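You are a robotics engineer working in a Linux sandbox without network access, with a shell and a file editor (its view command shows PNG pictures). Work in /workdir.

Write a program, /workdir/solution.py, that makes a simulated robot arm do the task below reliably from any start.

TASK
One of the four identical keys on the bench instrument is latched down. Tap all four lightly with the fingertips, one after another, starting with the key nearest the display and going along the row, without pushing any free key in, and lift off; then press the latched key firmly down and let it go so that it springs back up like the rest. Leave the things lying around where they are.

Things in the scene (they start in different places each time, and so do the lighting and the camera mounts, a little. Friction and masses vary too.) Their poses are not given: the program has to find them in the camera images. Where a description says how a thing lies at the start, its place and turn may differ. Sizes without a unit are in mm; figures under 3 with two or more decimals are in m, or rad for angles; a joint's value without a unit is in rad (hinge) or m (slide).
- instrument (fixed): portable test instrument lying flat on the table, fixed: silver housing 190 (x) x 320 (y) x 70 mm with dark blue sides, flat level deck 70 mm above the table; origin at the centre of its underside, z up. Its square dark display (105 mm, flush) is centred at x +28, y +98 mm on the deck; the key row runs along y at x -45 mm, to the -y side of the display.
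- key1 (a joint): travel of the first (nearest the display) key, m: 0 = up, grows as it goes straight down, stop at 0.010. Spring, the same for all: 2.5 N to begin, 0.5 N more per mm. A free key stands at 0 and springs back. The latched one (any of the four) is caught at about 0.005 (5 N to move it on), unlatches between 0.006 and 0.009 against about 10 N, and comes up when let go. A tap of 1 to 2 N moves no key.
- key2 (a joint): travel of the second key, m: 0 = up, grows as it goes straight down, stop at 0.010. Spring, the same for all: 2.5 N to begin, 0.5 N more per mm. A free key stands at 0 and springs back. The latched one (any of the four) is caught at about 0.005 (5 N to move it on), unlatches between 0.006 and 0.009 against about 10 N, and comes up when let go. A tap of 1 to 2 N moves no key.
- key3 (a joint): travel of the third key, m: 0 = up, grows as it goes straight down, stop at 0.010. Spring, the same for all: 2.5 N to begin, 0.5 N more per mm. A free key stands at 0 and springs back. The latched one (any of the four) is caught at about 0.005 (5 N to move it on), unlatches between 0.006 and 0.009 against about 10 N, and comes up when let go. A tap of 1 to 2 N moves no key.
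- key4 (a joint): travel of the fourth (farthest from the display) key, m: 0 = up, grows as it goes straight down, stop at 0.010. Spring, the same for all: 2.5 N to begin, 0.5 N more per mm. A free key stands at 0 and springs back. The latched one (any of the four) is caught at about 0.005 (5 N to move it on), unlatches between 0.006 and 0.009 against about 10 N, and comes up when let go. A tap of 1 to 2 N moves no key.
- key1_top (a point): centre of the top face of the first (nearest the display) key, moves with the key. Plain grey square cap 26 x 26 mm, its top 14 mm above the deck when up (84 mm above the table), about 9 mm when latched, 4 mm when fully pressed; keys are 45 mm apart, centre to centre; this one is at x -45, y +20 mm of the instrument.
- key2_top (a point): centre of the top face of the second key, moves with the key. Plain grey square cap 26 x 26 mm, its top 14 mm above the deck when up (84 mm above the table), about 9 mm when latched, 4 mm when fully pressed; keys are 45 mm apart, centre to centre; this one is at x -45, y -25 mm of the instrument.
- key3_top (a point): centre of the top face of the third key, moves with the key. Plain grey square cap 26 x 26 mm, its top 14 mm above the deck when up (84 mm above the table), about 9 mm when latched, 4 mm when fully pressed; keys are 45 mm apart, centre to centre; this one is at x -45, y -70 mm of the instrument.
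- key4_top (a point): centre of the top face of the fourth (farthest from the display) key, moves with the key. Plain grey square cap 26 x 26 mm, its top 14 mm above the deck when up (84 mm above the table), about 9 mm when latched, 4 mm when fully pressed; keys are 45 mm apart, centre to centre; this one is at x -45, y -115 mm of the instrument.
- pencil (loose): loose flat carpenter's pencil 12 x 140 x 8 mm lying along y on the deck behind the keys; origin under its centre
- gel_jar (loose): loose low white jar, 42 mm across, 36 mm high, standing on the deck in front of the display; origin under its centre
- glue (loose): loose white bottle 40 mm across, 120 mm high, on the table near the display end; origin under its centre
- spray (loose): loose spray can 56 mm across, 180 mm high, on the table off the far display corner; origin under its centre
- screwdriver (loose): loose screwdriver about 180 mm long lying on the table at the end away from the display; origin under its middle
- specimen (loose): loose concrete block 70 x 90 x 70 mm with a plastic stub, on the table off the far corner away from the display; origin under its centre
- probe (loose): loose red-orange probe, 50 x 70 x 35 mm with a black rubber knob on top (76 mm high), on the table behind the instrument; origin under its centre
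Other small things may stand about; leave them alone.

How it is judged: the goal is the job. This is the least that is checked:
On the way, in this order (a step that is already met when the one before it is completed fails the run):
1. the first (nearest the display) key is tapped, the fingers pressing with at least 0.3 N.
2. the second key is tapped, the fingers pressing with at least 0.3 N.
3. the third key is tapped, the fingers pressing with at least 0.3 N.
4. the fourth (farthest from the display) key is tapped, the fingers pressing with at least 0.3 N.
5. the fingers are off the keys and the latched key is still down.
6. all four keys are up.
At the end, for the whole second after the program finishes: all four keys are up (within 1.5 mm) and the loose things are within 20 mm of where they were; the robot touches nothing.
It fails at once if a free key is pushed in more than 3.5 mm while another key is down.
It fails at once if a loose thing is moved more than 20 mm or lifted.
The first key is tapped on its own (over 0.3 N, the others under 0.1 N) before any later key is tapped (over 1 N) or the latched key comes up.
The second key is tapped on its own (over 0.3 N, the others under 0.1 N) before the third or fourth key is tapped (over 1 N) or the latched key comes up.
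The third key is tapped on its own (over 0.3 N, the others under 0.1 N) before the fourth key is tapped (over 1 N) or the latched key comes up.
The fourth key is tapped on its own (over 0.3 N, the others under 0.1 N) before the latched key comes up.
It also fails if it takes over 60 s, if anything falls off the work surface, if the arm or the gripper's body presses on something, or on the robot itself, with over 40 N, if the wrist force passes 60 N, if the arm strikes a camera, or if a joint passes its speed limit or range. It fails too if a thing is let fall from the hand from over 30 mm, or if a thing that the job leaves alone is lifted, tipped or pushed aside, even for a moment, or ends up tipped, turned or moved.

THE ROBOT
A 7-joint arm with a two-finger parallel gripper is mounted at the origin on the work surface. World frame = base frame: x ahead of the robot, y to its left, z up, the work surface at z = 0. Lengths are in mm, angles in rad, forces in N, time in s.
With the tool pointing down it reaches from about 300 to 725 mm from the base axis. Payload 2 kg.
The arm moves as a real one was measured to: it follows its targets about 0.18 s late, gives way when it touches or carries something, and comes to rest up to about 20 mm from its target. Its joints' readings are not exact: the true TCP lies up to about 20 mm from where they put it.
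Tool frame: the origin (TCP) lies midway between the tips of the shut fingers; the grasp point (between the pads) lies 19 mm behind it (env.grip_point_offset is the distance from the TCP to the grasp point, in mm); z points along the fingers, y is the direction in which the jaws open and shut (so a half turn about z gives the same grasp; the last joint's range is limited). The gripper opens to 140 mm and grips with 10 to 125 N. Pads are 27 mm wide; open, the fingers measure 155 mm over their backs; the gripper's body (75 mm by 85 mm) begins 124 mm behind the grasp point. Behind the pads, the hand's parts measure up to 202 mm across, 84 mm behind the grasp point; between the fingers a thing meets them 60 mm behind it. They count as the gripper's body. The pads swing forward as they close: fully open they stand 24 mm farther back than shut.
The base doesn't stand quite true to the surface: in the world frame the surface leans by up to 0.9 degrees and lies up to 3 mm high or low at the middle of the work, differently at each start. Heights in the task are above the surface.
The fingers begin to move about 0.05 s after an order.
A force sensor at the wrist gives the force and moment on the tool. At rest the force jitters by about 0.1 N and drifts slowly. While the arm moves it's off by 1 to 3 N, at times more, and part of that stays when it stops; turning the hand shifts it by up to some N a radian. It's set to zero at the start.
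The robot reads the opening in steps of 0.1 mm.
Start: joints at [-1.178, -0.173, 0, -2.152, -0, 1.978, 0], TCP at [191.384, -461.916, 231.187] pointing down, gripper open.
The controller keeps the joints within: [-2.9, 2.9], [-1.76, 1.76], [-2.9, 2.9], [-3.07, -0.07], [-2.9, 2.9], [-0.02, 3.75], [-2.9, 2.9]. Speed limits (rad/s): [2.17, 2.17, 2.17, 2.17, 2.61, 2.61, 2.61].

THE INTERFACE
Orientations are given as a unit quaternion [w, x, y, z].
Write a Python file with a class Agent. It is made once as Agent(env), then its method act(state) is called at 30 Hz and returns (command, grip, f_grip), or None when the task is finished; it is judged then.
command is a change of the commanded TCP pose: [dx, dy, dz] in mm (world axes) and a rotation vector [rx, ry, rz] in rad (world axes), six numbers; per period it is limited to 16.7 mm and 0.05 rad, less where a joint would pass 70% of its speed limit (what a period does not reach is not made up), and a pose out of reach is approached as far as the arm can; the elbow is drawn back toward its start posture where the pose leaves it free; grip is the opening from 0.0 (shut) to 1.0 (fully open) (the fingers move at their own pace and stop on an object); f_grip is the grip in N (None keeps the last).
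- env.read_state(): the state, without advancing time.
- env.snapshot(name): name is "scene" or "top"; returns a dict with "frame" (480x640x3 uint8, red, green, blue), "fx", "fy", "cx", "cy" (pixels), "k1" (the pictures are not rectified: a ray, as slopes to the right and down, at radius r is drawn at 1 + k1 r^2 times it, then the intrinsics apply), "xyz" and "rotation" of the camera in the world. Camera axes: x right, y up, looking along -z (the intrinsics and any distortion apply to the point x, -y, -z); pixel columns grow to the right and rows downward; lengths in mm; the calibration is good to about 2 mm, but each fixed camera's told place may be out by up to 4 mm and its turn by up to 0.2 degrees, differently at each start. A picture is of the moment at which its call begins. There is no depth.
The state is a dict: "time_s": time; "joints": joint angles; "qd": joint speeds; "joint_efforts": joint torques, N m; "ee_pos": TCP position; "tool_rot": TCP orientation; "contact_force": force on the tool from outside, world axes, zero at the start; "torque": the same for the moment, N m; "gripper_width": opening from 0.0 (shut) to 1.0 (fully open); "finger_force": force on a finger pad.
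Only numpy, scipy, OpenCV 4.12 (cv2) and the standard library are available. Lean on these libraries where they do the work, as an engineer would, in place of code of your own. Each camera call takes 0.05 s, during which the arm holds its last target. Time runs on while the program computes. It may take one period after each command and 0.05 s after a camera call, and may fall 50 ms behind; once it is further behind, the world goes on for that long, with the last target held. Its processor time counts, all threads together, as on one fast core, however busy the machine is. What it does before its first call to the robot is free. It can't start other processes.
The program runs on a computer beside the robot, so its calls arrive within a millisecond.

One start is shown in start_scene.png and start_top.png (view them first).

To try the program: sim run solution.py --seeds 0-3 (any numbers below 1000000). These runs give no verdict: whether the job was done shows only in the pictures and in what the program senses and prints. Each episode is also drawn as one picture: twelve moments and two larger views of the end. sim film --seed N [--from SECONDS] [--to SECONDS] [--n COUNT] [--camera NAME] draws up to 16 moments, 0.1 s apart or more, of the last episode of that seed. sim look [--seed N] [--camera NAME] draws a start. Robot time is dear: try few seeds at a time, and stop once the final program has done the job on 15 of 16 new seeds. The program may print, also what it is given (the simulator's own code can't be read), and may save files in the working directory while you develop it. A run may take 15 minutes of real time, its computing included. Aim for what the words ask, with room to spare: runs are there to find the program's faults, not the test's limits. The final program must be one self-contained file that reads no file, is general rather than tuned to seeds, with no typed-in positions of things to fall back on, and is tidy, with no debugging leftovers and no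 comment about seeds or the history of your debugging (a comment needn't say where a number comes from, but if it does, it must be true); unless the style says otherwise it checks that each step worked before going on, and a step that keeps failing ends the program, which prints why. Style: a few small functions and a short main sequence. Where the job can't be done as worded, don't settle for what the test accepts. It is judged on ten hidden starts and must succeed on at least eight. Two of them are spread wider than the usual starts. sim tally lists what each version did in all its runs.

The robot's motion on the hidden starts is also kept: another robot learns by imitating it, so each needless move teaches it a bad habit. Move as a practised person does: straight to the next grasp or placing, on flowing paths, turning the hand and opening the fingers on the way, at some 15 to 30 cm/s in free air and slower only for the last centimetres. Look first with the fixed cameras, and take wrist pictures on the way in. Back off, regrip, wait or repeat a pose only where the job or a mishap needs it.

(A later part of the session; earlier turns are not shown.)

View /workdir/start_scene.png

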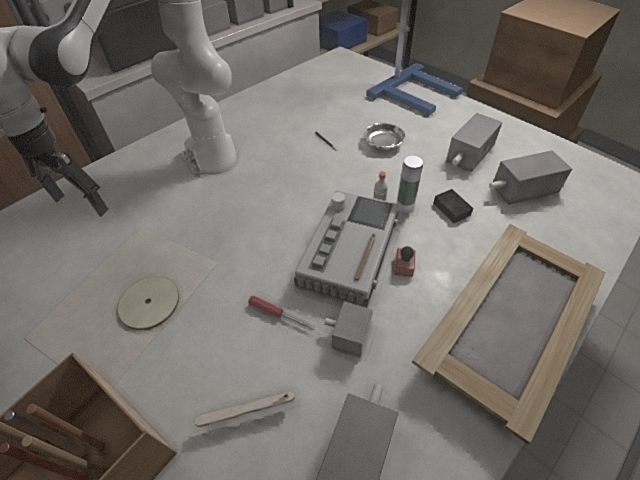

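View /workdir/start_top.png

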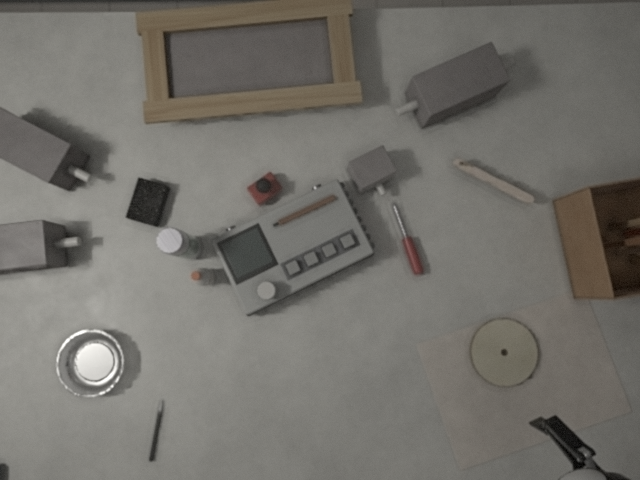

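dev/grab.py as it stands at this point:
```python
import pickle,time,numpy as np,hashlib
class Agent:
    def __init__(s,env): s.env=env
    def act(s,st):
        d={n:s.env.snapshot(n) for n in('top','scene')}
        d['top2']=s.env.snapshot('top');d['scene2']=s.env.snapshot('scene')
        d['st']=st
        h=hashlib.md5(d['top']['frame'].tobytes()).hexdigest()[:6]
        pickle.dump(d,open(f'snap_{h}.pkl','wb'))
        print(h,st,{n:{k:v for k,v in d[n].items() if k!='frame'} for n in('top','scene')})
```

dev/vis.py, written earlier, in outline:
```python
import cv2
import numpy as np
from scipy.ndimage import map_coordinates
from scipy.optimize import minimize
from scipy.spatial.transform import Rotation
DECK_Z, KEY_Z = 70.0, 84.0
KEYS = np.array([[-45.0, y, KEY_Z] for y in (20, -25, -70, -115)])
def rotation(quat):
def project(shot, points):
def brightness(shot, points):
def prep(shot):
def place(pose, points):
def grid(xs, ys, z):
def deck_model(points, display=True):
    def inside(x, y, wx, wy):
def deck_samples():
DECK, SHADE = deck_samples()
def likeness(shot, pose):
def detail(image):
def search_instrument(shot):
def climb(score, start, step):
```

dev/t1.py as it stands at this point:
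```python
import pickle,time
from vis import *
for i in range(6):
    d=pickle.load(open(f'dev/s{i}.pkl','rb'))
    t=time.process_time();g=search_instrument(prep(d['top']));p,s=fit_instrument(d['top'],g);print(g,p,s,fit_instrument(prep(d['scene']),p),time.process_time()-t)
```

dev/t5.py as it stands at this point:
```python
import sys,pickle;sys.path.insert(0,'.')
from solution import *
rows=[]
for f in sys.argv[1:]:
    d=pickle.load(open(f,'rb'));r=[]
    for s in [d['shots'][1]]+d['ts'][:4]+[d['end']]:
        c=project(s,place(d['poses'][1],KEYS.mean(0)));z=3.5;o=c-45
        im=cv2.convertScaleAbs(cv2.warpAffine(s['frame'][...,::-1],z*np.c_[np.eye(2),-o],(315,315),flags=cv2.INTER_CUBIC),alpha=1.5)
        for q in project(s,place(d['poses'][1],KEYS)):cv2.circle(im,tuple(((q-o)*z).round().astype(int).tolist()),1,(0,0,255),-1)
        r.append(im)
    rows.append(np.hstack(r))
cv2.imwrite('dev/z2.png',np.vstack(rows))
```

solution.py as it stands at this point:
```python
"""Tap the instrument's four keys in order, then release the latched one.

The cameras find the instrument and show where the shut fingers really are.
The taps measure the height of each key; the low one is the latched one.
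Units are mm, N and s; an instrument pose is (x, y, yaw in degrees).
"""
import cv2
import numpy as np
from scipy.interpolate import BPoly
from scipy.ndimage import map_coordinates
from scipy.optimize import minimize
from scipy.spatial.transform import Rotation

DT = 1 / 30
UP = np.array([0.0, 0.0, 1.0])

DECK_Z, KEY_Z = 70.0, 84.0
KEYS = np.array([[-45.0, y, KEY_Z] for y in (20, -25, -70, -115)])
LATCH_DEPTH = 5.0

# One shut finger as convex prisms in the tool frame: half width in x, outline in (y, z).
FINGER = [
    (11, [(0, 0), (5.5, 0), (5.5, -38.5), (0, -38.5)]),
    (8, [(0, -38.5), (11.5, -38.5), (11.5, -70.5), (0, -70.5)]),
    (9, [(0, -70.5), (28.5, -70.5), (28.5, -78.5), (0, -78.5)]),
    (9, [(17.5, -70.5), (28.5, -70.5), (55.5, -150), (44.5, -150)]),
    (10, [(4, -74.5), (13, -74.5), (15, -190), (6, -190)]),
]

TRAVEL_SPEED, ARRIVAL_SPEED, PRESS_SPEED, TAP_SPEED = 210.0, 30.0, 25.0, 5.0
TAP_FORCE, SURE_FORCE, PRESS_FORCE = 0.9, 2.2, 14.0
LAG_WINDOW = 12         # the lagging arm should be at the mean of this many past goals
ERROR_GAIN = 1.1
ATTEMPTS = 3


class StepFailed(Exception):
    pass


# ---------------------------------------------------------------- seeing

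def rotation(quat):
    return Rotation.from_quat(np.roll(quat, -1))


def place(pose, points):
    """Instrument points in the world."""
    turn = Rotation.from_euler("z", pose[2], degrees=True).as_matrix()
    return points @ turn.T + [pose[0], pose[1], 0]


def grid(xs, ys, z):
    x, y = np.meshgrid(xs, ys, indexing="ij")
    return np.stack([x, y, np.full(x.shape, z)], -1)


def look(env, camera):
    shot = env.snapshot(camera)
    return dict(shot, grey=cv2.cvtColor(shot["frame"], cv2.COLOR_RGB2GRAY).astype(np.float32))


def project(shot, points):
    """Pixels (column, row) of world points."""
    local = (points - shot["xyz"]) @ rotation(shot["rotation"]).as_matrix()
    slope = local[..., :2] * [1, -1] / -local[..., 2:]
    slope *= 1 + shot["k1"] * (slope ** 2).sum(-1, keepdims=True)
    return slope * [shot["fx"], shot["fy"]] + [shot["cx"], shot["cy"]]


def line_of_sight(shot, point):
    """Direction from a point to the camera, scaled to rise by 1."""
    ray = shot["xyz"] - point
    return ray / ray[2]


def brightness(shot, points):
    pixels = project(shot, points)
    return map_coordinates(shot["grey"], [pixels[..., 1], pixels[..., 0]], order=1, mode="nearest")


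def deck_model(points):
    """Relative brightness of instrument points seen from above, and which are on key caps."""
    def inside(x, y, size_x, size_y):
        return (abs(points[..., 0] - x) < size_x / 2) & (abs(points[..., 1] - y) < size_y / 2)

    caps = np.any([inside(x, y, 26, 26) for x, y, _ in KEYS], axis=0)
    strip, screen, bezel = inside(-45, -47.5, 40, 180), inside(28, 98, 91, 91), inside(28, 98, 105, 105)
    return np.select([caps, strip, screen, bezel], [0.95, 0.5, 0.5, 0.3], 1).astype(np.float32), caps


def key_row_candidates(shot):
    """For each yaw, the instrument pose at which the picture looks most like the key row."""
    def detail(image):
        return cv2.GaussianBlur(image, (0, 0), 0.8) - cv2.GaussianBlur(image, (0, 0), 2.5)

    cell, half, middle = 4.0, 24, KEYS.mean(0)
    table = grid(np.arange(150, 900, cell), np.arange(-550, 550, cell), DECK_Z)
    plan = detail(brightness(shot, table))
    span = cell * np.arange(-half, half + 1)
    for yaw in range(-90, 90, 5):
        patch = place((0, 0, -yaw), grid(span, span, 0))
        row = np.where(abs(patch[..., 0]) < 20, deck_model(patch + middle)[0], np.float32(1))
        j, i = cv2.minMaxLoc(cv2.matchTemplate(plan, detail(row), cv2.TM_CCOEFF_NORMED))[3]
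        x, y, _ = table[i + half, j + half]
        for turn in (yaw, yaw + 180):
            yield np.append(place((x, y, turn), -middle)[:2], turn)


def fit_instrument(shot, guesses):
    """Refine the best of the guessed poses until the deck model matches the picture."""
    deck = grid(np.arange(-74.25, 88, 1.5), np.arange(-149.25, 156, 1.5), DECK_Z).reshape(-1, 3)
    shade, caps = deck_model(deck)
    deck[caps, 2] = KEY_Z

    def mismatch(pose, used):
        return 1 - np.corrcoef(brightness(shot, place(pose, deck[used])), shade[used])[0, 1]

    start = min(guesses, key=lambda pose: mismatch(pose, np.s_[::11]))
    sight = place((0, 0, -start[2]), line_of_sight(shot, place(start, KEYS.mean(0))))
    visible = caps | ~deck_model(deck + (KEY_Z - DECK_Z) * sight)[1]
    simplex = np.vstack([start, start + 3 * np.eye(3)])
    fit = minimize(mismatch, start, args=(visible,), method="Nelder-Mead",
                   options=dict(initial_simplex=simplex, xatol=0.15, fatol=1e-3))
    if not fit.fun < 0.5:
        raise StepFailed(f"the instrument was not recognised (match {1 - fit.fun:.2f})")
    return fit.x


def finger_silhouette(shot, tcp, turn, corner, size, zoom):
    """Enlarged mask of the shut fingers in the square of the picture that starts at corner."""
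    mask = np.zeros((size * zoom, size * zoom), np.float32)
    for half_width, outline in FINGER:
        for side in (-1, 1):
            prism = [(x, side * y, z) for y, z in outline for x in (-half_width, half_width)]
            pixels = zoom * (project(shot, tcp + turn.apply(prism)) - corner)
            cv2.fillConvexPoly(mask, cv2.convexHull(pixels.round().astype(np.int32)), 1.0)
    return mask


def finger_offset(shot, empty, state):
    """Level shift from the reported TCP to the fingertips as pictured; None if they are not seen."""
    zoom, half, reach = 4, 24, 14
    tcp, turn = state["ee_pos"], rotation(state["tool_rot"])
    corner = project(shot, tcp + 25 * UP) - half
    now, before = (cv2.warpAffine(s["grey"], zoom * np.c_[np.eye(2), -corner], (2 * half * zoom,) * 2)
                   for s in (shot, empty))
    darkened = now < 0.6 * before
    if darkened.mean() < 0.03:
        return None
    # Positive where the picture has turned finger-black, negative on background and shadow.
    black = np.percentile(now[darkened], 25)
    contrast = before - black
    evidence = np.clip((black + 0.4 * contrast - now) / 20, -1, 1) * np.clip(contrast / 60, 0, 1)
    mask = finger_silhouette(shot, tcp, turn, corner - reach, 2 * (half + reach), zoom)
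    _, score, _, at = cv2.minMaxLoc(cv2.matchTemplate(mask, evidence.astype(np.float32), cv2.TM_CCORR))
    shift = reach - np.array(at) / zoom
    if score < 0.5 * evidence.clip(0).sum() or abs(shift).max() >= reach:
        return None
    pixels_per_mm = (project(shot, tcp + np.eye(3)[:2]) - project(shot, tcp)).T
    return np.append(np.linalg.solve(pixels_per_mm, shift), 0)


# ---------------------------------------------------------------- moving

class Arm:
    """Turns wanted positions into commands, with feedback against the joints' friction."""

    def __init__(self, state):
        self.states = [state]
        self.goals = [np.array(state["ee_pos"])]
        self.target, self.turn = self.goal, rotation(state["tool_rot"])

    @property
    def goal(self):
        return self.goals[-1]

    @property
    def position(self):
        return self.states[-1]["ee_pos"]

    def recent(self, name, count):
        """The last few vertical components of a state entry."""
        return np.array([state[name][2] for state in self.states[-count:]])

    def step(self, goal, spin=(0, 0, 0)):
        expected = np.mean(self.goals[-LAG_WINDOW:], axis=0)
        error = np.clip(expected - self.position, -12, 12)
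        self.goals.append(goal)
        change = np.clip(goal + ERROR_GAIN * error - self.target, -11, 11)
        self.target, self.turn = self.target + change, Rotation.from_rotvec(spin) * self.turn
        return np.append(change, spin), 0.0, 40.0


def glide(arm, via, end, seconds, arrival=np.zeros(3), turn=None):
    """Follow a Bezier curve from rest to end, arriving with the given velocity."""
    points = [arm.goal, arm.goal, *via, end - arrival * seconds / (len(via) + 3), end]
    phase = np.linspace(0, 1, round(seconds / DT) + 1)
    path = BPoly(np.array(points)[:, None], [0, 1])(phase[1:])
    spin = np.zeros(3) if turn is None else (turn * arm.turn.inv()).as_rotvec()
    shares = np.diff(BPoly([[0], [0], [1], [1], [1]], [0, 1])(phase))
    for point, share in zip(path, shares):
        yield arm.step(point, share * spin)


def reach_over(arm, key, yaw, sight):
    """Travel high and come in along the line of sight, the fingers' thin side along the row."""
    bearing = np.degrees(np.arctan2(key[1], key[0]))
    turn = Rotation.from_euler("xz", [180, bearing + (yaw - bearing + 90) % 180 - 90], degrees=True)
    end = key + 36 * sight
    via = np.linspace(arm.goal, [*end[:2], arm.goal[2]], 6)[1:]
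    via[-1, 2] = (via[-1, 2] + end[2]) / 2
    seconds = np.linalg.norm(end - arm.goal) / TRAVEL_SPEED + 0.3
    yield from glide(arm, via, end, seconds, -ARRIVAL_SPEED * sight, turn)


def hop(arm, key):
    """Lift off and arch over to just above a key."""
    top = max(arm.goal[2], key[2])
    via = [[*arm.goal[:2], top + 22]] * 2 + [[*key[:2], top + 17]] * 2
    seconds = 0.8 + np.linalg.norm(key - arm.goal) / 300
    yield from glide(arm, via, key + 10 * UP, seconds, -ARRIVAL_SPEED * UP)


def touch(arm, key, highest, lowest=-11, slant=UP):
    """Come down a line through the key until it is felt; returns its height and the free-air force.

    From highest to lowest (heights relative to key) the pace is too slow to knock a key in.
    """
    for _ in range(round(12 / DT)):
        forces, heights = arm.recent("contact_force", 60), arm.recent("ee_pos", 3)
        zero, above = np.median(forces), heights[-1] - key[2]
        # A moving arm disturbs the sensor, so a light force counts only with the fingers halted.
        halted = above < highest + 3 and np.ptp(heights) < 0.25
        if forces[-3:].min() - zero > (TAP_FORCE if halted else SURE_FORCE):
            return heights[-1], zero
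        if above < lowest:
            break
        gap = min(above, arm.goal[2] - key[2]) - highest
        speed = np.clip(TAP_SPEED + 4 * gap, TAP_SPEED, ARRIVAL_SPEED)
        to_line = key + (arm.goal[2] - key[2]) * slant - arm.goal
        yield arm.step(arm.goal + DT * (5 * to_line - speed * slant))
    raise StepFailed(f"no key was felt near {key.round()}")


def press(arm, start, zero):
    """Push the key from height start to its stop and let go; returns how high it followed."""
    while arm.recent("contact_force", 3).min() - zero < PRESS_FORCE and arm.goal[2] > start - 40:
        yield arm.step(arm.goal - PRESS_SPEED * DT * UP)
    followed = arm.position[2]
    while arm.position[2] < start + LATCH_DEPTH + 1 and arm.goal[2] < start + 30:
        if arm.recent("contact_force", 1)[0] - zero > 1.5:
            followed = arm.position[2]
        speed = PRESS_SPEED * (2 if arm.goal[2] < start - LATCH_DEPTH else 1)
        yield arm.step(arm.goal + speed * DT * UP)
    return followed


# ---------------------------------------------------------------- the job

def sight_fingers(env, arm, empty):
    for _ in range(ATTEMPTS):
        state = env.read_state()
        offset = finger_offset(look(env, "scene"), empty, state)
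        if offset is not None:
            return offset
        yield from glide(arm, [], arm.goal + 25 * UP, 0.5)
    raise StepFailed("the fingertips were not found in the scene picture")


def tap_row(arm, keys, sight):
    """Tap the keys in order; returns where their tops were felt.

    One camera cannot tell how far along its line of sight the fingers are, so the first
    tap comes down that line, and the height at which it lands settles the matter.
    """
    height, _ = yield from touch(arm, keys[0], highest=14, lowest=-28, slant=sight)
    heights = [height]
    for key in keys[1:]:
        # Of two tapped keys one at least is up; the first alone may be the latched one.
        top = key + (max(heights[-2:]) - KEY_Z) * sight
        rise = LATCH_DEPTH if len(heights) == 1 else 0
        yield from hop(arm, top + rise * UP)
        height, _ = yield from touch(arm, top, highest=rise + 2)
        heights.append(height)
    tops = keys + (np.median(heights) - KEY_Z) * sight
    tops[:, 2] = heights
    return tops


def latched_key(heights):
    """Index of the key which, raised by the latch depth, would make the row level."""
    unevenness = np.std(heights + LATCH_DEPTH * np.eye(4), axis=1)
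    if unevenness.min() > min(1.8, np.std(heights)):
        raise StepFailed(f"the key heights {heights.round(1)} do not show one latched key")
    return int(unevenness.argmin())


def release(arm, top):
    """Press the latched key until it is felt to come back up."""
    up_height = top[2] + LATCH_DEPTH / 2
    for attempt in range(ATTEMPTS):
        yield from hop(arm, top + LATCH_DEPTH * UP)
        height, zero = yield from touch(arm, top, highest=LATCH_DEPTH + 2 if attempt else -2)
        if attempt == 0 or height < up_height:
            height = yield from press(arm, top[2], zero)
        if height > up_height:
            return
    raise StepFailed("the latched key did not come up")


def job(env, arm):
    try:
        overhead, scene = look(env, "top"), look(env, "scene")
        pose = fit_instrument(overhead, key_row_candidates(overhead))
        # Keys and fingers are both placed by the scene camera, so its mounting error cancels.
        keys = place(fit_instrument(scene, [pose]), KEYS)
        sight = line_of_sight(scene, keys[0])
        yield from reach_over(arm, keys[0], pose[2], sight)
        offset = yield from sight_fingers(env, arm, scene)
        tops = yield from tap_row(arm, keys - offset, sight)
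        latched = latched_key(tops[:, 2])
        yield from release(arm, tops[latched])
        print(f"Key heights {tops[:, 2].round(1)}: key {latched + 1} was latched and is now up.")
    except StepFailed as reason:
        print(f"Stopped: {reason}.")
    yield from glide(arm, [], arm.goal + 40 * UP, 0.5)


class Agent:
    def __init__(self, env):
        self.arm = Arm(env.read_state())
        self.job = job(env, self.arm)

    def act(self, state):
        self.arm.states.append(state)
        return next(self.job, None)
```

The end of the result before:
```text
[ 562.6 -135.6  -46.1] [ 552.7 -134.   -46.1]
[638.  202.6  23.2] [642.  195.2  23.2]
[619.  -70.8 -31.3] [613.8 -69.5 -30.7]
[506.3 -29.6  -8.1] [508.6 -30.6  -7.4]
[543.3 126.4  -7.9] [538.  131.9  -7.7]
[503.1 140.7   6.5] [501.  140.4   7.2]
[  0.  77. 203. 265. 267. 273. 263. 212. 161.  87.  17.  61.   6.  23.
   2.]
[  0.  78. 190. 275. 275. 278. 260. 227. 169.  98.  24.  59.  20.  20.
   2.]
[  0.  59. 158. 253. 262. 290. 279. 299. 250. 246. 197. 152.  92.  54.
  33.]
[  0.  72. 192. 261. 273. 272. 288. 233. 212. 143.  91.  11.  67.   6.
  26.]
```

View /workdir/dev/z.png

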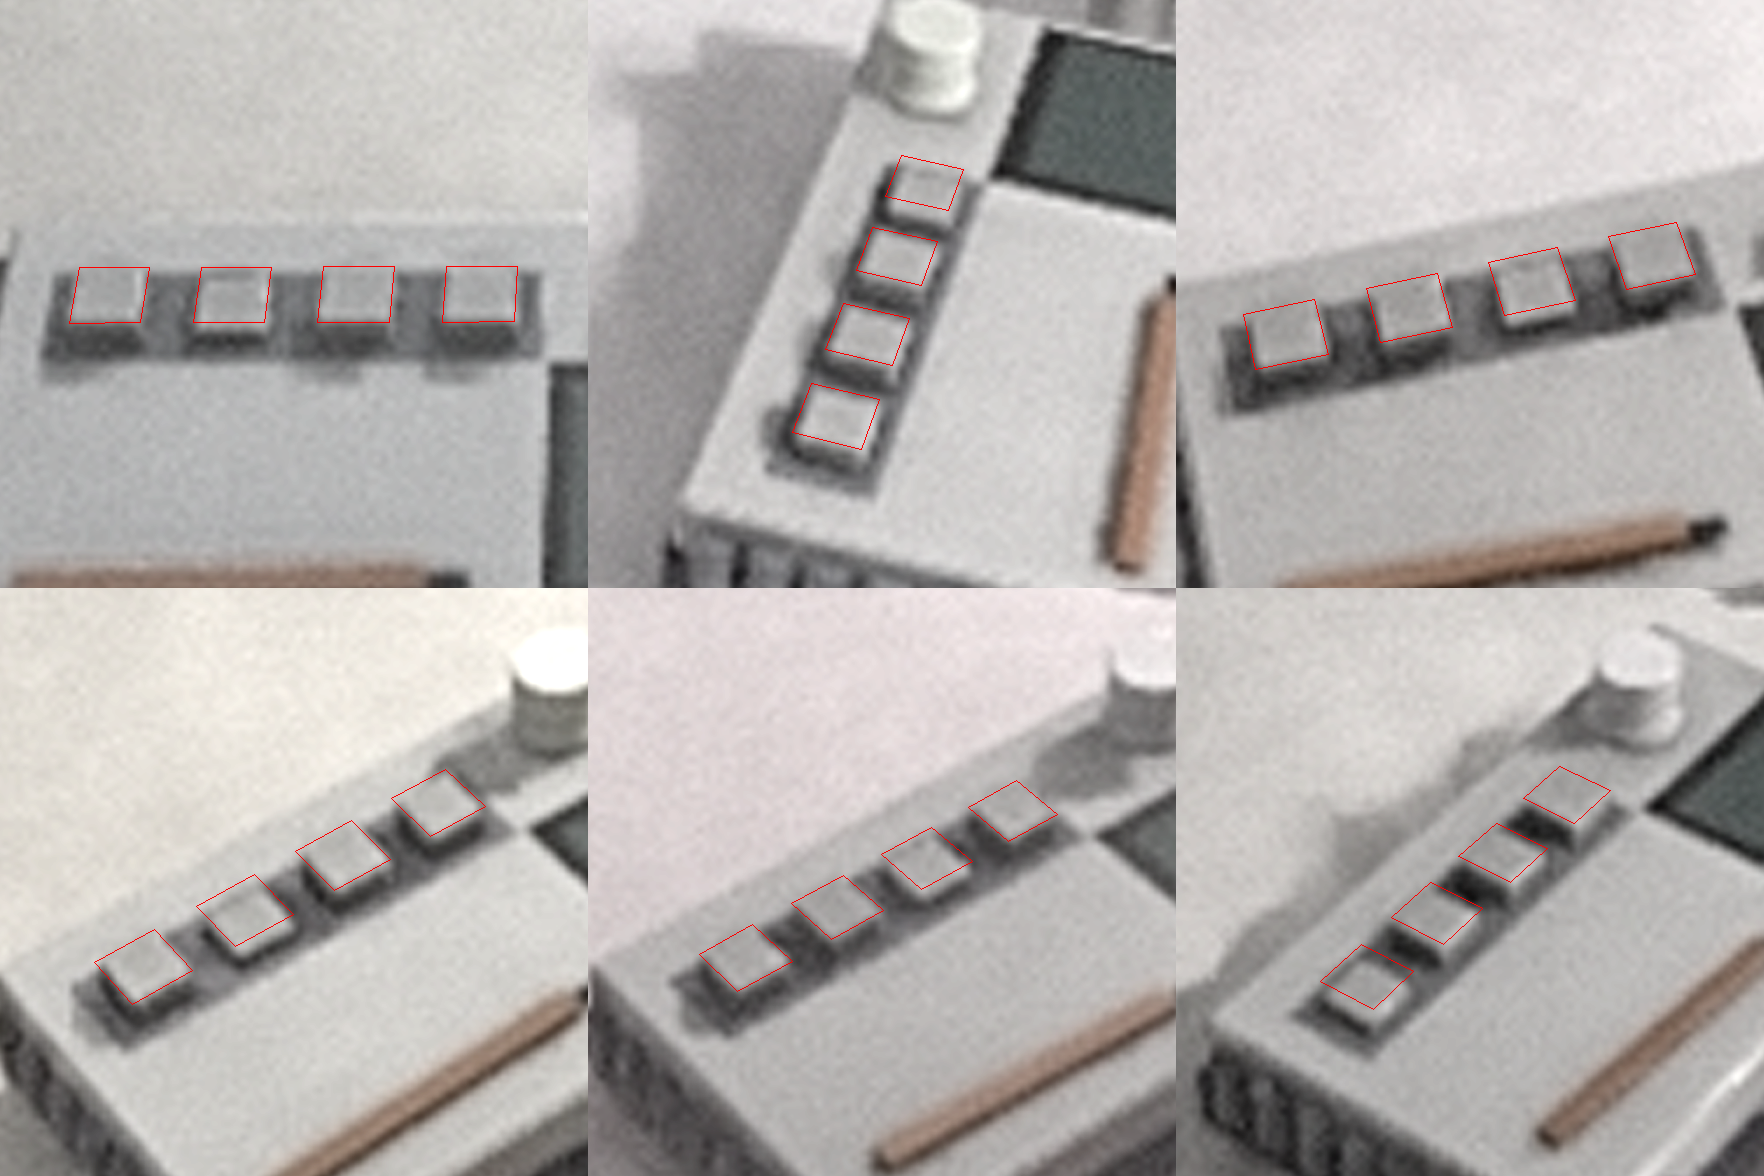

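```bash
cd /workdir; python3 - <<'E'
s=open('solution.py').read()
def rep(b,a):
    global s
    assert a in s,a
    s=s.replace(a,b)
rep('''    def mismatch(pose, stride=1):
        return 1 - np.corrcoef(brightness(shot, place(pose, deck[::stride])), shade[::stride])[0, 1]

    start = min(guesses, key=lambda pose: mismatch(pose, 11))
''','''    def mismatch(pose, used):
        return 1 - np.corrcoef(brightness(shot, place(pose, deck[used])), shade[used])[0, 1]

    start = min(guesses, key=lambda pose: mismatch(pose, np.s_[::11]))
    sight = place((0, 0, -start[2]), line_of_sight(shot, place(start, KEYS.mean(0))))
    visible = caps | ~deck_model(deck + (KEY_Z - DECK_Z) * sight)[1]
''')
rep('minimize(mismatch, start, method','minimize(mismatch, start, args=(visible,), method')
open('solution.py','w').write(s)
E
mv dev/run_* dev/old; (cat solution.py; echo SNAP=False; cat dev/wrap.py) > dev/logged.py; sim run dev/logged.py --seeds 100-105; mv run_* dev/
```

```text
seed 100: ran (2.17 s, 0.22 s of it while the program computed)
  peaks (forces smoothed over 0.04 s; joint_speed as a share of its limit): {'wrist_N': 1.38, 'joint_speed': 0.13}
  printed:
    Stopped: the instrument was not recognised (match 0.31).
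seed 101: ran (21.52 s, 0.19 s of it while the program computed)
  peaks (forces smoothed over 0.04 s; joint_speed as a share of its limit): {'wrist_N': 18.46, 'joint_speed': 0.23}
  printed:
    pose [479.  72.  -2.] offset [-4.3  5.6  0. ]
    press depth 5.6 followed 4.6
    Key heights [86.1 86.3 81.5 86.6]: key 3 was latched and is now up.
    t 7.3 peak 2.09 v 7.3 sink 0.05 dur 0.30 err [-1.9  1.2]
    t 10.6 peak 2.28 v 4.6 sink 0.07 dur 0.33 err [-1.1  1.1]
    t 13.9 peak 2.09 v 4.9 sink 0.01 dur 0.33 err [-1.   1.2]
    t 16.0 peak 2.71 v 7.8 sink 0.02 dur 0.33 err [-2.3  1.7]
seed 102: ran (21.16 s, 0.23 s of it while the program computed)
  peaks (forces smoothed over 0.04 s; joint_speed as a share of its limit): {'wrist_N': 18.05, 'joint_speed': 0.22}
  printed:
    pose [493. 102.  -5.] offset [-11.    4.4   0. ]
    press depth 5.5 followed 4.9
    Key heights [90.4 89.9 89.4 83.9]: key 4 was latched and is now up.
    t 6.5 peak 1.24 v 8.1 sink 0.02 dur 0.20 err [-2.1  1.2]
    t 10.0 peak 2.48 v 6.8 sink 0.03 dur 0.37 err [-1.3  0.6]
    t 12.4 peak 1.11 v 6.0 sink 0.01 dur 0.30 err [-1.4  1.6]
    t 15.9 peak 2.53 v 6.5 sink 0.00 dur 0.37 err [-1.1  0.9]
seed 103: ran (19.74 s, 0.24 s of it while the program computed)
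  peaks (forces smoothed over 0.04 s; joint_speed as a share of its limit): {'wrist_N': 18.66, 'joint_speed': 0.22}
  printed:
    pose [ 666. -127.   -4.] offset [-3.   2.9  0. ]
    press depth 5.8 followed 4.6
    Key heights [90.3 90.5 90.5 85.7]: key 4 was latched and is now up.
    t 5.8 peak 2.00 v -1.7 sink 0.02 dur 0.27 err [ 2.3 -2.1]
    t 8.9 peak 1.27 v 4.3 sink 0.02 dur 0.27 err [-4.1 -0.1]
    t 10.9 peak 1.99 v 9.4 sink 0.02 dur 0.30 err [-2.  0.]
    t 14.0 peak 1.49 v -0.2 sink 0.03 dur 0.23 err [-3.7 -0.1]
seed 104: ran (19.39 s, 0.23 s of it while the program computed)
  peaks (forces smoothed over 0.04 s; joint_speed as a share of its limit): {'wrist_N': 18.02, 'joint_speed': 0.2}
  printed:
    pose [531.  18. -27.] offset [-1.2  3.9  0. ]
    press depth 5.5 followed 4.5
    Key heights [86.9 91.5 91.2 90.9]: key 1 was latched and is now up.
    t 6.8 peak 2.28 v 3.5 sink 0.04 dur 0.40 err [ 1.7 -1.6]
    t 9.1 peak 2.32 v 7.2 sink 0.05 dur 0.40 err [-1.3 -0.4]
    t 11.5 peak 2.50 v 9.4 sink 0.01 dur 0.33 err [-1.1  0.9]
    t 13.8 peak 1.84 v 8.7 sink 0.01 dur 0.37 err [-1.1  1.3]
seed 105: ran (19.46 s, 0.29 s of it while the program computed)
  peaks (forces smoothed over 0.04 s; joint_speed as a share of its limit): {'wrist_N': 19.22, 'joint_speed': 0.25}
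  printed:
    pose [505. 225.  17.] offset [-14.8   1.4   0. ]
    press depth 5.6 followed 4.6
    Key heights [89.8 94.6 94.5 94.5]: key 1 was latched and is now up.
    t 7.2 peak 1.61 v 4.3 sink 0.05 dur 0.30 err [-2.   0.6]
    t 9.5 peak 2.60 v 7.7 sink 0.01 dur 0.33 err [-2.1 -0. ]
    t 11.6 peak 2.88 v 7.9 sink 0.11 dur 0.30 err [-3.1  0.7]
    t 13.7 peak 2.71 v 8.4 sink 0.04 dur 0.33 err [-3.2  0.3]
seed 100 drawn, picture: /workdir/pics/film_21_100.png
seed 101 drawn, picture: /workdir/pics/film_21_101.png
seed 102 drawn, picture: /workdir/pics/film_21_102.png
seed 103 drawn, picture: /workdir/pics/film_21_103.png
seed 104 drawn, picture: /workdir/pics/film_21_104.png
seed 105 drawn, picture: /workdir/pics/film_21_105.png
6 run
```

```bash
cd /workdir; sed -i 's/print(h,st.*/print(h)/' dev/grab.py; sim run dev/grab.py --seeds 100 | tail -3; mv snap_*.pkl dev/s100.pkl; sim run dev/grab.py --seeds 6-19 | tail -1; i=6; for f in snap_*; do mv $f dev/s$i.pkl; i=$((i+1)); done
python3 - <<'E'
import pickle,cv2,numpy as np
d=pickle.load(open('dev/s100.pkl','rb'));cv2.imwrite('dev/z.png',cv2.resize(np.hstack([d[n]['frame'][...,::-1] for n in('top','scene')]),None,fx=1.5,fy=1.5))
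I=[pickle.load(open(f'dev/s{i}.pkl','rb'))['top']['frame'][90:390,90:490,::-1] for i in [*range(6,20),100]]
cv2.imwrite('dev/z2.png',np.vstack([np.hstack(I[i:i+5]) for i in(0,5,10)]))
E
```

View /workdir/dev/z.png

View /workdir/dev/z2.png

```text
  printed:
    7a81b2
1 run
14 run
```

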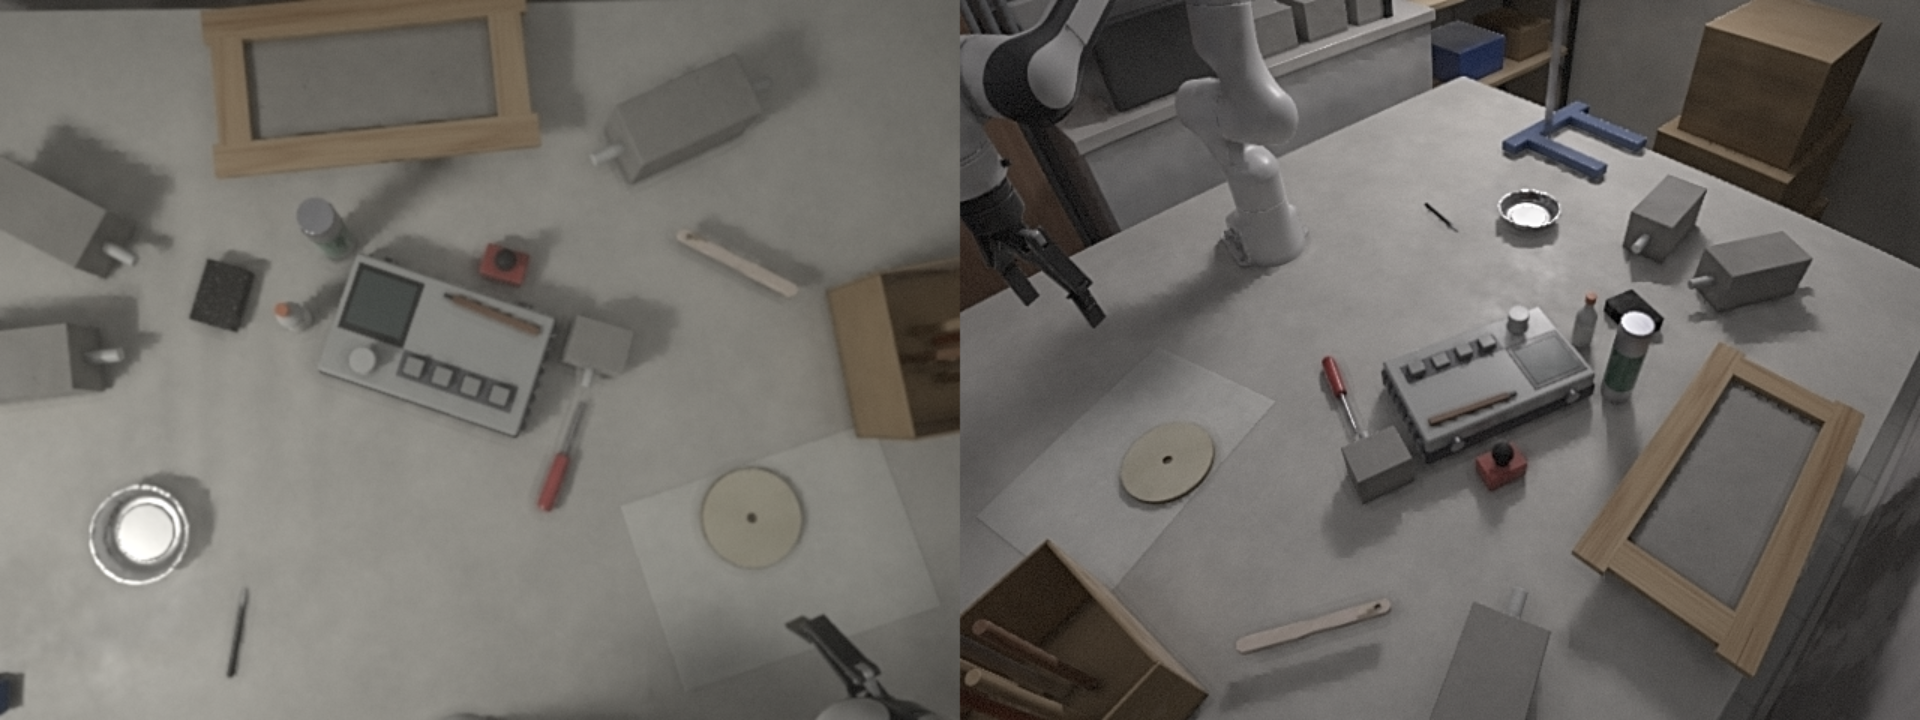

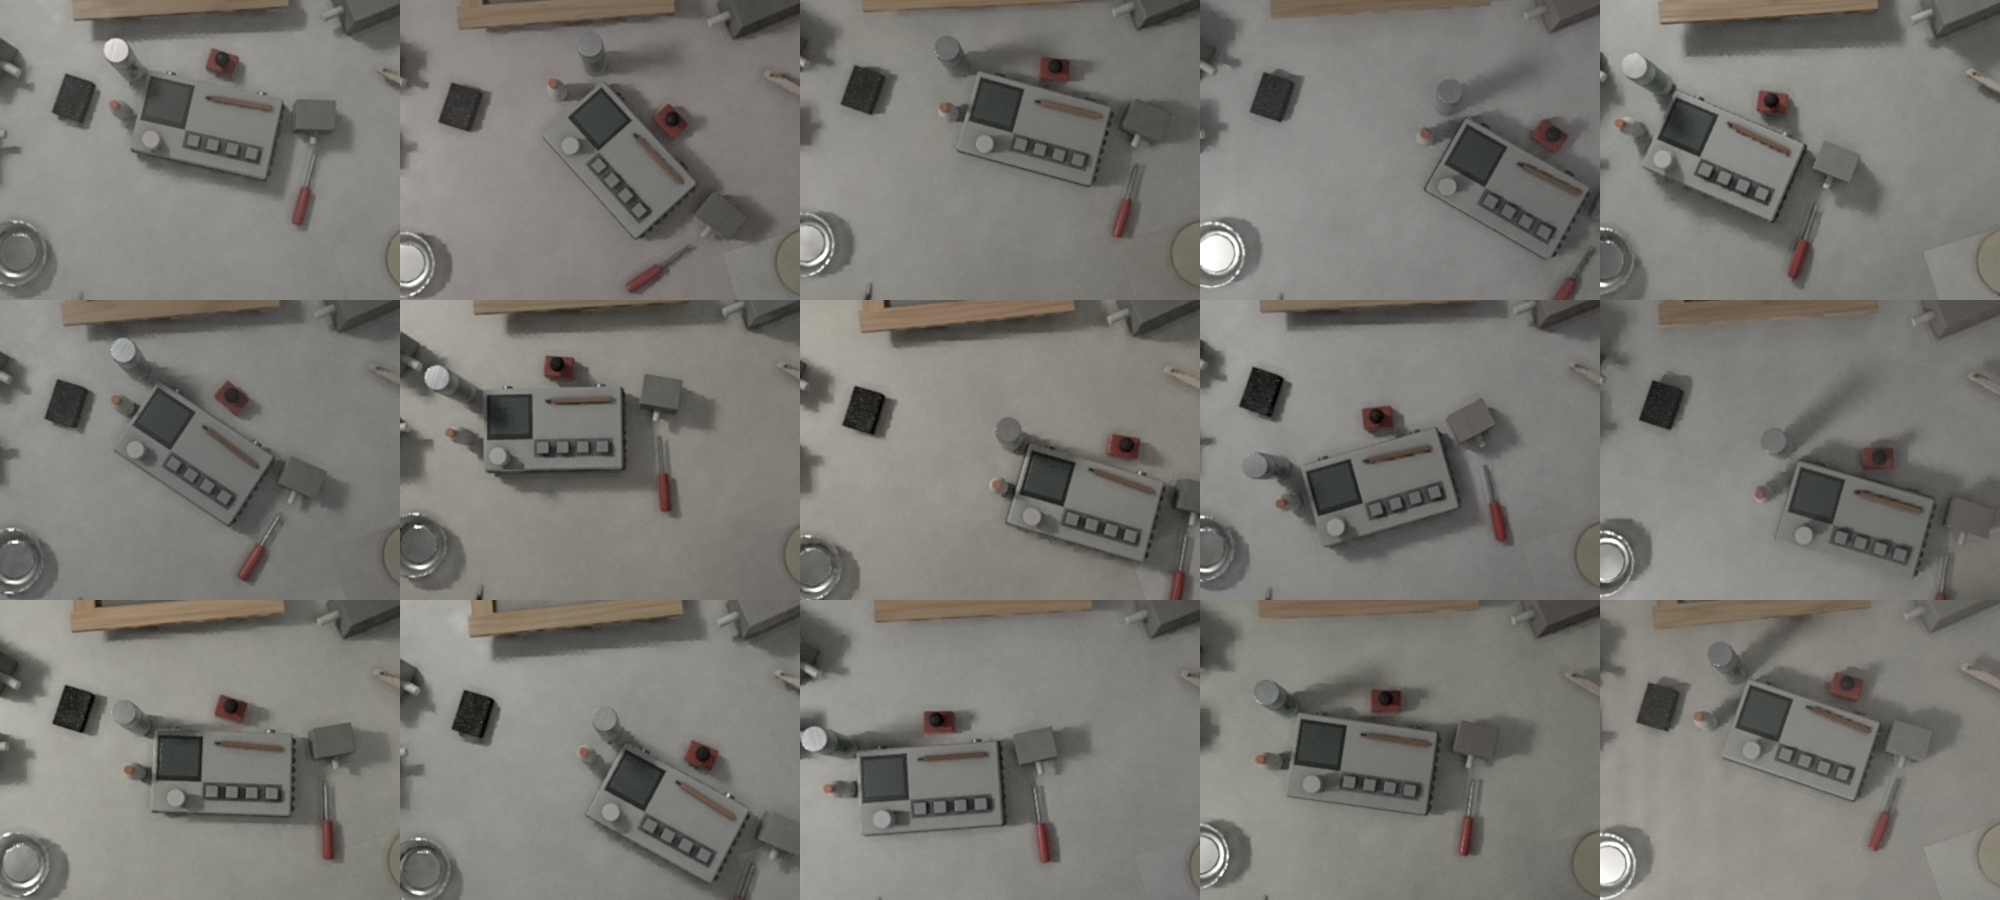

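```bash
cd /workdir; cp solution.py dev/prev.py; python3 - <<'E'
s=open('solution.py').read()
def rep(a,b):
    global s
    assert a in s,a
    s=s.replace(a,b)
a=s.index('def deck_model');b=s.index('def key_row')
s=s[:a]+'''def inside(points, x, y, size_x, size_y):
    return (abs(points[..., 0] - x) < size_x / 2) & (abs(points[..., 1] - y) < size_y / 2)


def deck_model(points):
    """Relative brightness of instrument points seen from above, and which are on key caps."""
    caps = np.any([inside(points, x, y, 26, 26) for x, y, _ in KEYS], axis=0)
    regions = [caps, inside(points, *KEY_STRIP), inside(points, *DISPLAY)]
    return np.select(regions, [0.95, 0.5, 0.5], 1).astype(np.float32), caps


'''+s[b:]
rep('LATCH_DEPTH = 5.0\n','''LATCH_DEPTH = 5.0

# Rectangles on the deck: centre x, y and size x, y.
KEY_STRIP, DISPLAY = (-45, -47.5, 40, 180), (28, 98, 105, 105)
SCREEN, PENCIL_AREA = (28, 98, 93, 93), (50, -60, 110, 185)
''')
rep('''    shade, caps = deck_model(deck)
''','''    deck = deck[~inside(deck, *SCREEN) & ~inside(deck, *PENCIL_AREA)]   # the screen may glare
    shade, caps = deck_model(deck)
''')
rep('mismatch(pose, 11)','mismatch(pose, 5)')
rep('''        keys = place(fit_instrument(scene, [pose]), KEYS)''','''        nearby = pose + grid(range(-15, 16, 5), range(-15, 16, 5), 0).reshape(-1, 3)
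        keys = place(fit_instrument(scene, nearby), KEYS)''')
rep('fit.fun < 0.5','fit.fun < 0.7')
open('solution.py','w').write(s)
E
cat > dev/t7.py <<'E'
import sys,pickle,glob,time;sys.path.insert(0,'.')
exec(open('solution.py').read().replace('return fit.x','return np.append(fit.x,1-fit.fun)').replace('fit.fun < 0.7','fit.fun < 9'))
import prev
from vis import prep
np.set_printoptions(precision=2,suppress=True,linewidth=200)
def go(t,s):
    p=fit_instrument(t,key_row_candidates(t));return p,fit_instrument(s,p[:3]+grid(range(-15,16,5),range(-15,16,5),0).reshape(-1,3))
D=[(f,)+tuple(pickle.load(open(f,'rb'))[n] for n in('top','scene')) for f in sorted(glob.glob('dev/s*.pkl'))]+[(f,*pickle.load(open(f,'rb'))['shots'][:2]) for f in glob.glob('dev/run_*')]
for f,t,s in D:
    prep(t),prep(s);p,ps=go(t,s)
    try:o=prev.fit_instrument(s,[p[:3]])
    except Exception:o=p
    dist=lambda a,b:np.linalg.norm(place(a,KEYS)-place(b,KEYS),axis=1).max()
    out=[]
    for w,g in((46,1.3),(53,1.0)):
        S=[]
        for sh,q in((t,p),(s,ps)):
            G=sh['grey'].copy();lv=brightness(sh,place(q,np.array([[0,0,70.]])))[0]
            cv2.fillConvexPoly(G,project(sh,place(q,[28,98,70]+w*np.array([[1,1,0],[1,-1,0],[-1,-1,0],[-1,1,0]]))).round().astype(np.int32),float(lv*g));S.append(dict(sh,grey=G))
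        a,b=go(*S);out+=[a[3],b[3],dist(b,ps)]
    print(f[4:12],p,ps[3].round(2),'vs old',dist(o,ps).round(1),'vs top',dist(p,ps).round(1),np.array(out))
E
python3 dev/t7.py
```

```text
s0.pkl [ 562.62 -135.67  -45.99    0.84] 0.75 vs old 0.5 vs top 10.3 [  0.81   0.65   0.46   0.52   0.47 135.93]
s1.pkl [638.09 202.78  23.26   0.83] 0.76 vs old 0.2 vs top 7.9 [  0.44   0.31 627.81   0.44   0.31 627.81]
s10.pkl [601.29 212.68 -22.49   0.85] 0.77 vs old 0.4 vs top 6.7 [0.83 0.67 0.39 0.57 0.48 2.64]
s100.pkl [637.97  21.82 -19.66   0.85] 0.51 vs old 8.6 vs top 8.6 [  0.81   0.46   0.38   0.51   0.38 138.06]
s11.pkl [607.9   64.28 -34.     0.83] 0.79 vs old 0.1 vs top 4.8 [0.8  0.74 0.42 0.56 0.49 1.6 ]
s12.pkl [638.72 170.47   2.57   0.82] 0.73 vs old 0.1 vs top 2.2 [0.79 0.55 0.29 0.53 0.44 1.99]
s13.pkl [ 501.29 -148.22  -17.44    0.83] 0.78 vs old 0.2 vs top 10.0 [0.79 0.75 0.24 0.53 0.49 4.29]
s14.pkl [505.56  83.11  17.42   0.84] 0.75 vs old 0.1 vs top 0.8 [0.79 0.66 0.32 0.55 0.46 1.23]
s15.pkl [464.44 -91.56 -15.12   0.79] 0.61 vs old 5.2 vs top 5.2 [0.74 0.52 0.3  0.5  0.4  1.37]
s16.pkl [564.36   9.23  -2.56   0.82] 0.74 vs old 0.3 vs top 4.4 [0.79 0.65 0.38 0.55 0.47 4.72]
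s17.pkl [483.27 -94.36 -29.73   0.84] 0.79 vs old 0.2 vs top 8.2 [  0.8    0.74   0.27   0.48   0.36 135.  ]
s18.pkl [520.92 216.23   5.78   0.79] 0.6 vs old 0.7 vs top 7.9 [0.74 0.51 0.3  0.52 0.37 0.85]
s19.pkl [579.56 115.94  -6.65   0.8 ] 0.58 vs old 0.5 vs top 6.5 [0.72 0.47 0.6  0.49 0.36 2.68]
s2.pkl [618.95 -71.06 -31.25   0.82] 0.76 vs old 0.1 vs top 5.7 [0.79 0.63 0.08 0.53 0.44 1.3 ]
s3.pkl [506.33 -29.76  -8.09   0.82] 0.72 vs old 0.4 vs top 3.5 [0.75 0.62 0.44 0.53 0.43 2.21]
s4.pkl [543.26 126.6   -7.96   0.79] 0.7 vs old 0.3 vs top 8.3 [0.71 0.57 0.21 0.5  0.43 2.16]
s5.pkl [503.03 140.86   6.51   0.84] 0.75 vs old 0.4 vs top 2.5 [0.79 0.7  0.43 0.55 0.45 2.1 ]
s6.pkl [662.49  48.04 -11.6    0.85] 0.79 vs old 0.3 vs top 3.0 [0.82 0.74 0.56 0.58 0.5  2.58]
s7.pkl [602.65  -8.38 -47.43   0.85] 0.75 vs old 0.2 vs top 6.4 [0.81 0.66 0.63 0.57 0.47 1.19]
s8.pkl [645.19 -43.96 -13.6    0.83] 0.71 vs old 0.7 vs top 5.0 [0.78 0.64 0.68 0.54 0.42 1.69]
s9.pkl [ 519.95 -178.67  -28.45    0.84] 0.74 vs old 0.1 vs top 10.4 [0.79 0.65 0.28 0.54 0.44 1.55]
run_666_ [ 666.37 -126.8    -3.63    0.82] 0.75 vs old 0.5 vs top 13.6 [0.76 0.68 0.6  0.53 0.45 3.72]
run_638_ [637.97  21.82 -19.66   0.85] 0.51 vs old 8.6 vs top 8.6 [  0.81   0.46   0.38   0.51   0.38 138.06]
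run_493_ [492.57 102.26  -4.76   0.82] 0.7 vs old 0.4 vs top 7.7 [0.74 0.57 0.98 0.54 0.4  2.31]
run_479_ [478.62  71.82  -1.5    0.81] 0.67 vs old 0.6 vs top 4.0 [0.76 0.54 0.36 0.53 0.42 2.64]
run_505_ [505.03 225.18  16.65   0.81] 0.63 vs old 0.9 vs top 17.6 [0.78 0.52 0.34 0.54 0.35 3.31]
run_531_ [531.33  17.79 -27.03   0.82] 0.73 vs old 0.3 vs top 6.0 [0.78 0.64 0.46 0.53 0.41 1.45]
```

```bash
cd /workdir; python3 - <<'E'
s=open('solution.py').read()
a=s.index('def key_row');b=s.index('def fit_instrument')
s=s[:a]+'''def key_row_candidates(shot):
    """The two instrument poses, half a turn apart, that go with the likeliest key row."""
    def detail(image):
        return cv2.GaussianBlur(image, (0, 0), 0.8) - cv2.GaussianBlur(image, (0, 0), 2.0)

    cell, half, middle = 4.0, 24, KEYS.mean(0)
    table = grid(np.arange(150, 900, cell), np.arange(-550, 550, cell), DECK_Z)
    plan = detail(brightness(shot, table))
    span = cell * np.arange(-half, half + 1)

    def best_match(yaw):
        patch = place((0, 0, -yaw), grid(span, span, 0))
        row = np.where(abs(patch[..., 0]) < 20, deck_model(patch + middle)[0], np.float32(1))
        window = inside(patch, 0, 0, 56, 196).astype(np.float32)
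        template = cv2.normalize(detail(row) * window, None)
        energy = cv2.matchTemplate(plan ** 2 + 1, window, cv2.TM_CCORR)
        match = cv2.matchTemplate(plan, template, cv2.TM_CCORR) / np.sqrt(energy)
        _, score, _, (j, i) = cv2.minMaxLoc(match)
        return score, *table[i + half, j + half, :2], yaw

    _, x, y, yaw = max(map(best_match, range(-90, 90, 4)))
    return [np.append(place((x, y, turn), -middle)[:2], turn) for turn in (yaw, yaw + 180)]


'''+s[b:]
s=s.replace('range(-15, 16, 5)','range(-20, 21, 5)')
open('solution.py','w').write(s)
E
sed -i 's/range(-15,16,5)/range(-20,21,5)/g' dev/t7.py; python3 dev/t7.py
cat > dev/t8.py <<'E'
import sys,pickle,glob,time
exec(open('solution.py').read().replace("_, x, y, yaw = max(map(best_match, range(-90, 90, 4)))","M=list(map(best_match, range(-90, 90, 4)));sc,x,y,yaw=max(M);print('%.2f/%.2f'%(sc,max(m[0] for m in M if np.hypot(m[1]-x,m[2]-y)>15)),end=' ')").replace("    start = min(guesses,","    print(np.sort([round(1-mismatch(g,5),2) for g in guesses]),end='; ');start = min(guesses,"))
from vis import prep
for f in sorted(glob.glob('dev/s*.pkl')):
    t=prep(pickle.load(open(f,'rb'))['top']);fit_instrument(t,key_row_candidates(t))
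E
python3 dev/t8.py
```

```text
s0.pkl [ 562.53 -135.6   -45.98    0.84] 0.75 vs old 0.4 vs top 10.1 [  0.81   0.65   0.35   0.52   0.47 135.95]
s1.pkl [638.11 202.72  23.23   0.83] 0.76 vs old 0.1 vs top 7.8 [0.79 0.61 0.23 0.53 0.46 1.22]
s10.pkl [601.32 212.71 -22.47   0.85] 0.77 vs old 0.2 vs top 6.8 [0.83 0.67 0.32 0.57 0.48 2.67]
s100.pkl [637.92  21.88 -19.65   0.85] 0.51 vs old 8.6 vs top 8.6 [  0.5    0.38 137.89   0.51   0.38 138.09]
s11.pkl [607.9   64.28 -34.05   0.83] 0.79 vs old 0.2 vs top 4.7 [0.78 0.72 0.42 0.56 0.49 1.56]
s12.pkl [638.68 170.53   2.53   0.82] 0.73 vs old 0.2 vs top 2.3 [0.79 0.55 0.38 0.53 0.44 1.95]
s13.pkl [ 501.23 -148.23  -17.46    0.83] 0.78 vs old 0.5 vs top 10.0 [  0.79   0.75   0.25   0.45   0.35 135.3 ]
s14.pkl [505.52  83.1   17.45   0.84] 0.75 vs old 0.3 vs top 0.9 [0.79 0.66 0.26 0.55 0.46 1.24]
s15.pkl [464.43 -91.52 -15.17   0.79] 0.61 vs old 5.3 vs top 5.3 [0.74 0.52 0.43 0.5  0.4  1.22]
s16.pkl [564.39   9.18  -2.47   0.82] 0.74 vs old 0.5 vs top 4.2 [  0.79   0.65   0.35   0.48   0.26 137.52]
s17.pkl [483.31 -94.37 -29.76   0.84] 0.79 vs old 0.1 vs top 8.3 [0.81 0.74 0.36 0.56 0.48 3.97]
s18.pkl [520.9  216.24   5.79   0.79] 0.6 vs old 0.6 vs top 7.9 [0.74 0.51 0.27 0.52 0.37 1.13]
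s19.pkl [579.6  115.95  -6.64   0.8 ] 0.58 vs old 0.4 vs top 6.5 [0.72 0.47 0.34 0.49 0.36 2.67]
s2.pkl [618.95 -71.06 -31.25   0.82] 0.76 vs old 0.1 vs top 5.7 [0.79 0.63 0.08 0.53 0.44 1.3 ]
s3.pkl [506.29 -29.71  -8.1    0.82] 0.72 vs old 0.2 vs top 3.6 [  0.44   0.33 139.22   0.53   0.43   2.18]
s4.pkl [543.25 126.64  -7.97   0.79] 0.7 vs old 0.5 vs top 8.1 [0.71 0.57 0.42 0.5  0.43 2.13]
s5.pkl [503.05 140.92   6.56   0.84] 0.75 vs old 0.3 vs top 2.5 [0.79 0.7  0.62 0.55 0.45 2.05]
s6.pkl [662.49  48.04 -11.6    0.85] 0.79 vs old 0.3 vs top 3.0 [0.82 0.74 0.56 0.58 0.5  2.58]
s7.pkl [602.5   -8.36 -47.46   0.85] 0.75 vs old 0.1 vs top 6.2 [  0.49   0.44 135.14   0.57   0.47   1.32]
s8.pkl [645.27 -43.94 -13.69   0.83] 0.71 vs old 0.3 vs top 4.8 [0.78 0.64 0.75 0.54 0.42 1.67]
s9.pkl [ 519.95 -178.67  -28.45    0.84] 0.74 vs old 0.1 vs top 10.4 [0.79 0.65 0.28 0.54 0.44 1.55]
run_666_ [ 666.3  -126.85   -3.64    0.82] 0.75 vs old 0.5 vs top 13.4 [  0.46   0.32 137.17   0.52   0.45   3.69]
run_638_ [637.92  21.88 -19.65   0.85] 0.51 vs old 8.6 vs top 8.6 [  0.5    0.38 137.89   0.51   0.38 138.09]
run_493_ [492.63 102.23  -4.76   0.82] 0.7 vs old 0.5 vs top 7.8 [0.74 0.57 1.16 0.54 0.4  2.28]
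run_479_ [478.71  71.76  -1.47   0.81] 0.67 vs old 0.5 vs top 3.8 [0.76 0.54 0.32 0.53 0.42 2.64]
run_505_ [505.01 225.16  16.72   0.81] 0.63 vs old 0.9 vs top 17.9 [0.75 0.52 0.17 0.54 0.35 3.3 ]
run_531_ [531.29  17.77 -27.03   0.82] 0.73 vs old 0.2 vs top 6.0 [  0.47   0.41 135.88   0.53   0.41   1.47]
0.85/0.45 [0.5 0.8]; 0.76/0.47 [0.44 0.79]; 0.91/0.45 [0.5  0.85]; 0.79/0.51 [0.45 0.65]; 0.86/0.45 [0.4 0.8]; 0.77/0.46 [0.39 0.75]; 0.87/0.48 [0.44 0.76]; 0.83/0.44 [0.48 0.82]; 0.75/0.47 [0.42 0.66]; 0.86/0.47 [0.49 0.8 ]; 0.88/0.48 [0.48 0.81]; 0.80/0.49 [0.38 0.73]; 0.83/0.48 [0.41 0.77]; 0.86/0.50 [0.46 0.73]; 0.79/0.52 [0.41 0.58]; 0.77/0.44 [0.38 0.63]; 0.80/0.45 [0.46 0.81]; 0.84/0.43 [0.46 0.78]; 0.88/0.49 [0.49 0.68]; 0.85/0.47 [0.44 0.8 ]; 0.86/0.56 [0.45 0.77];
```

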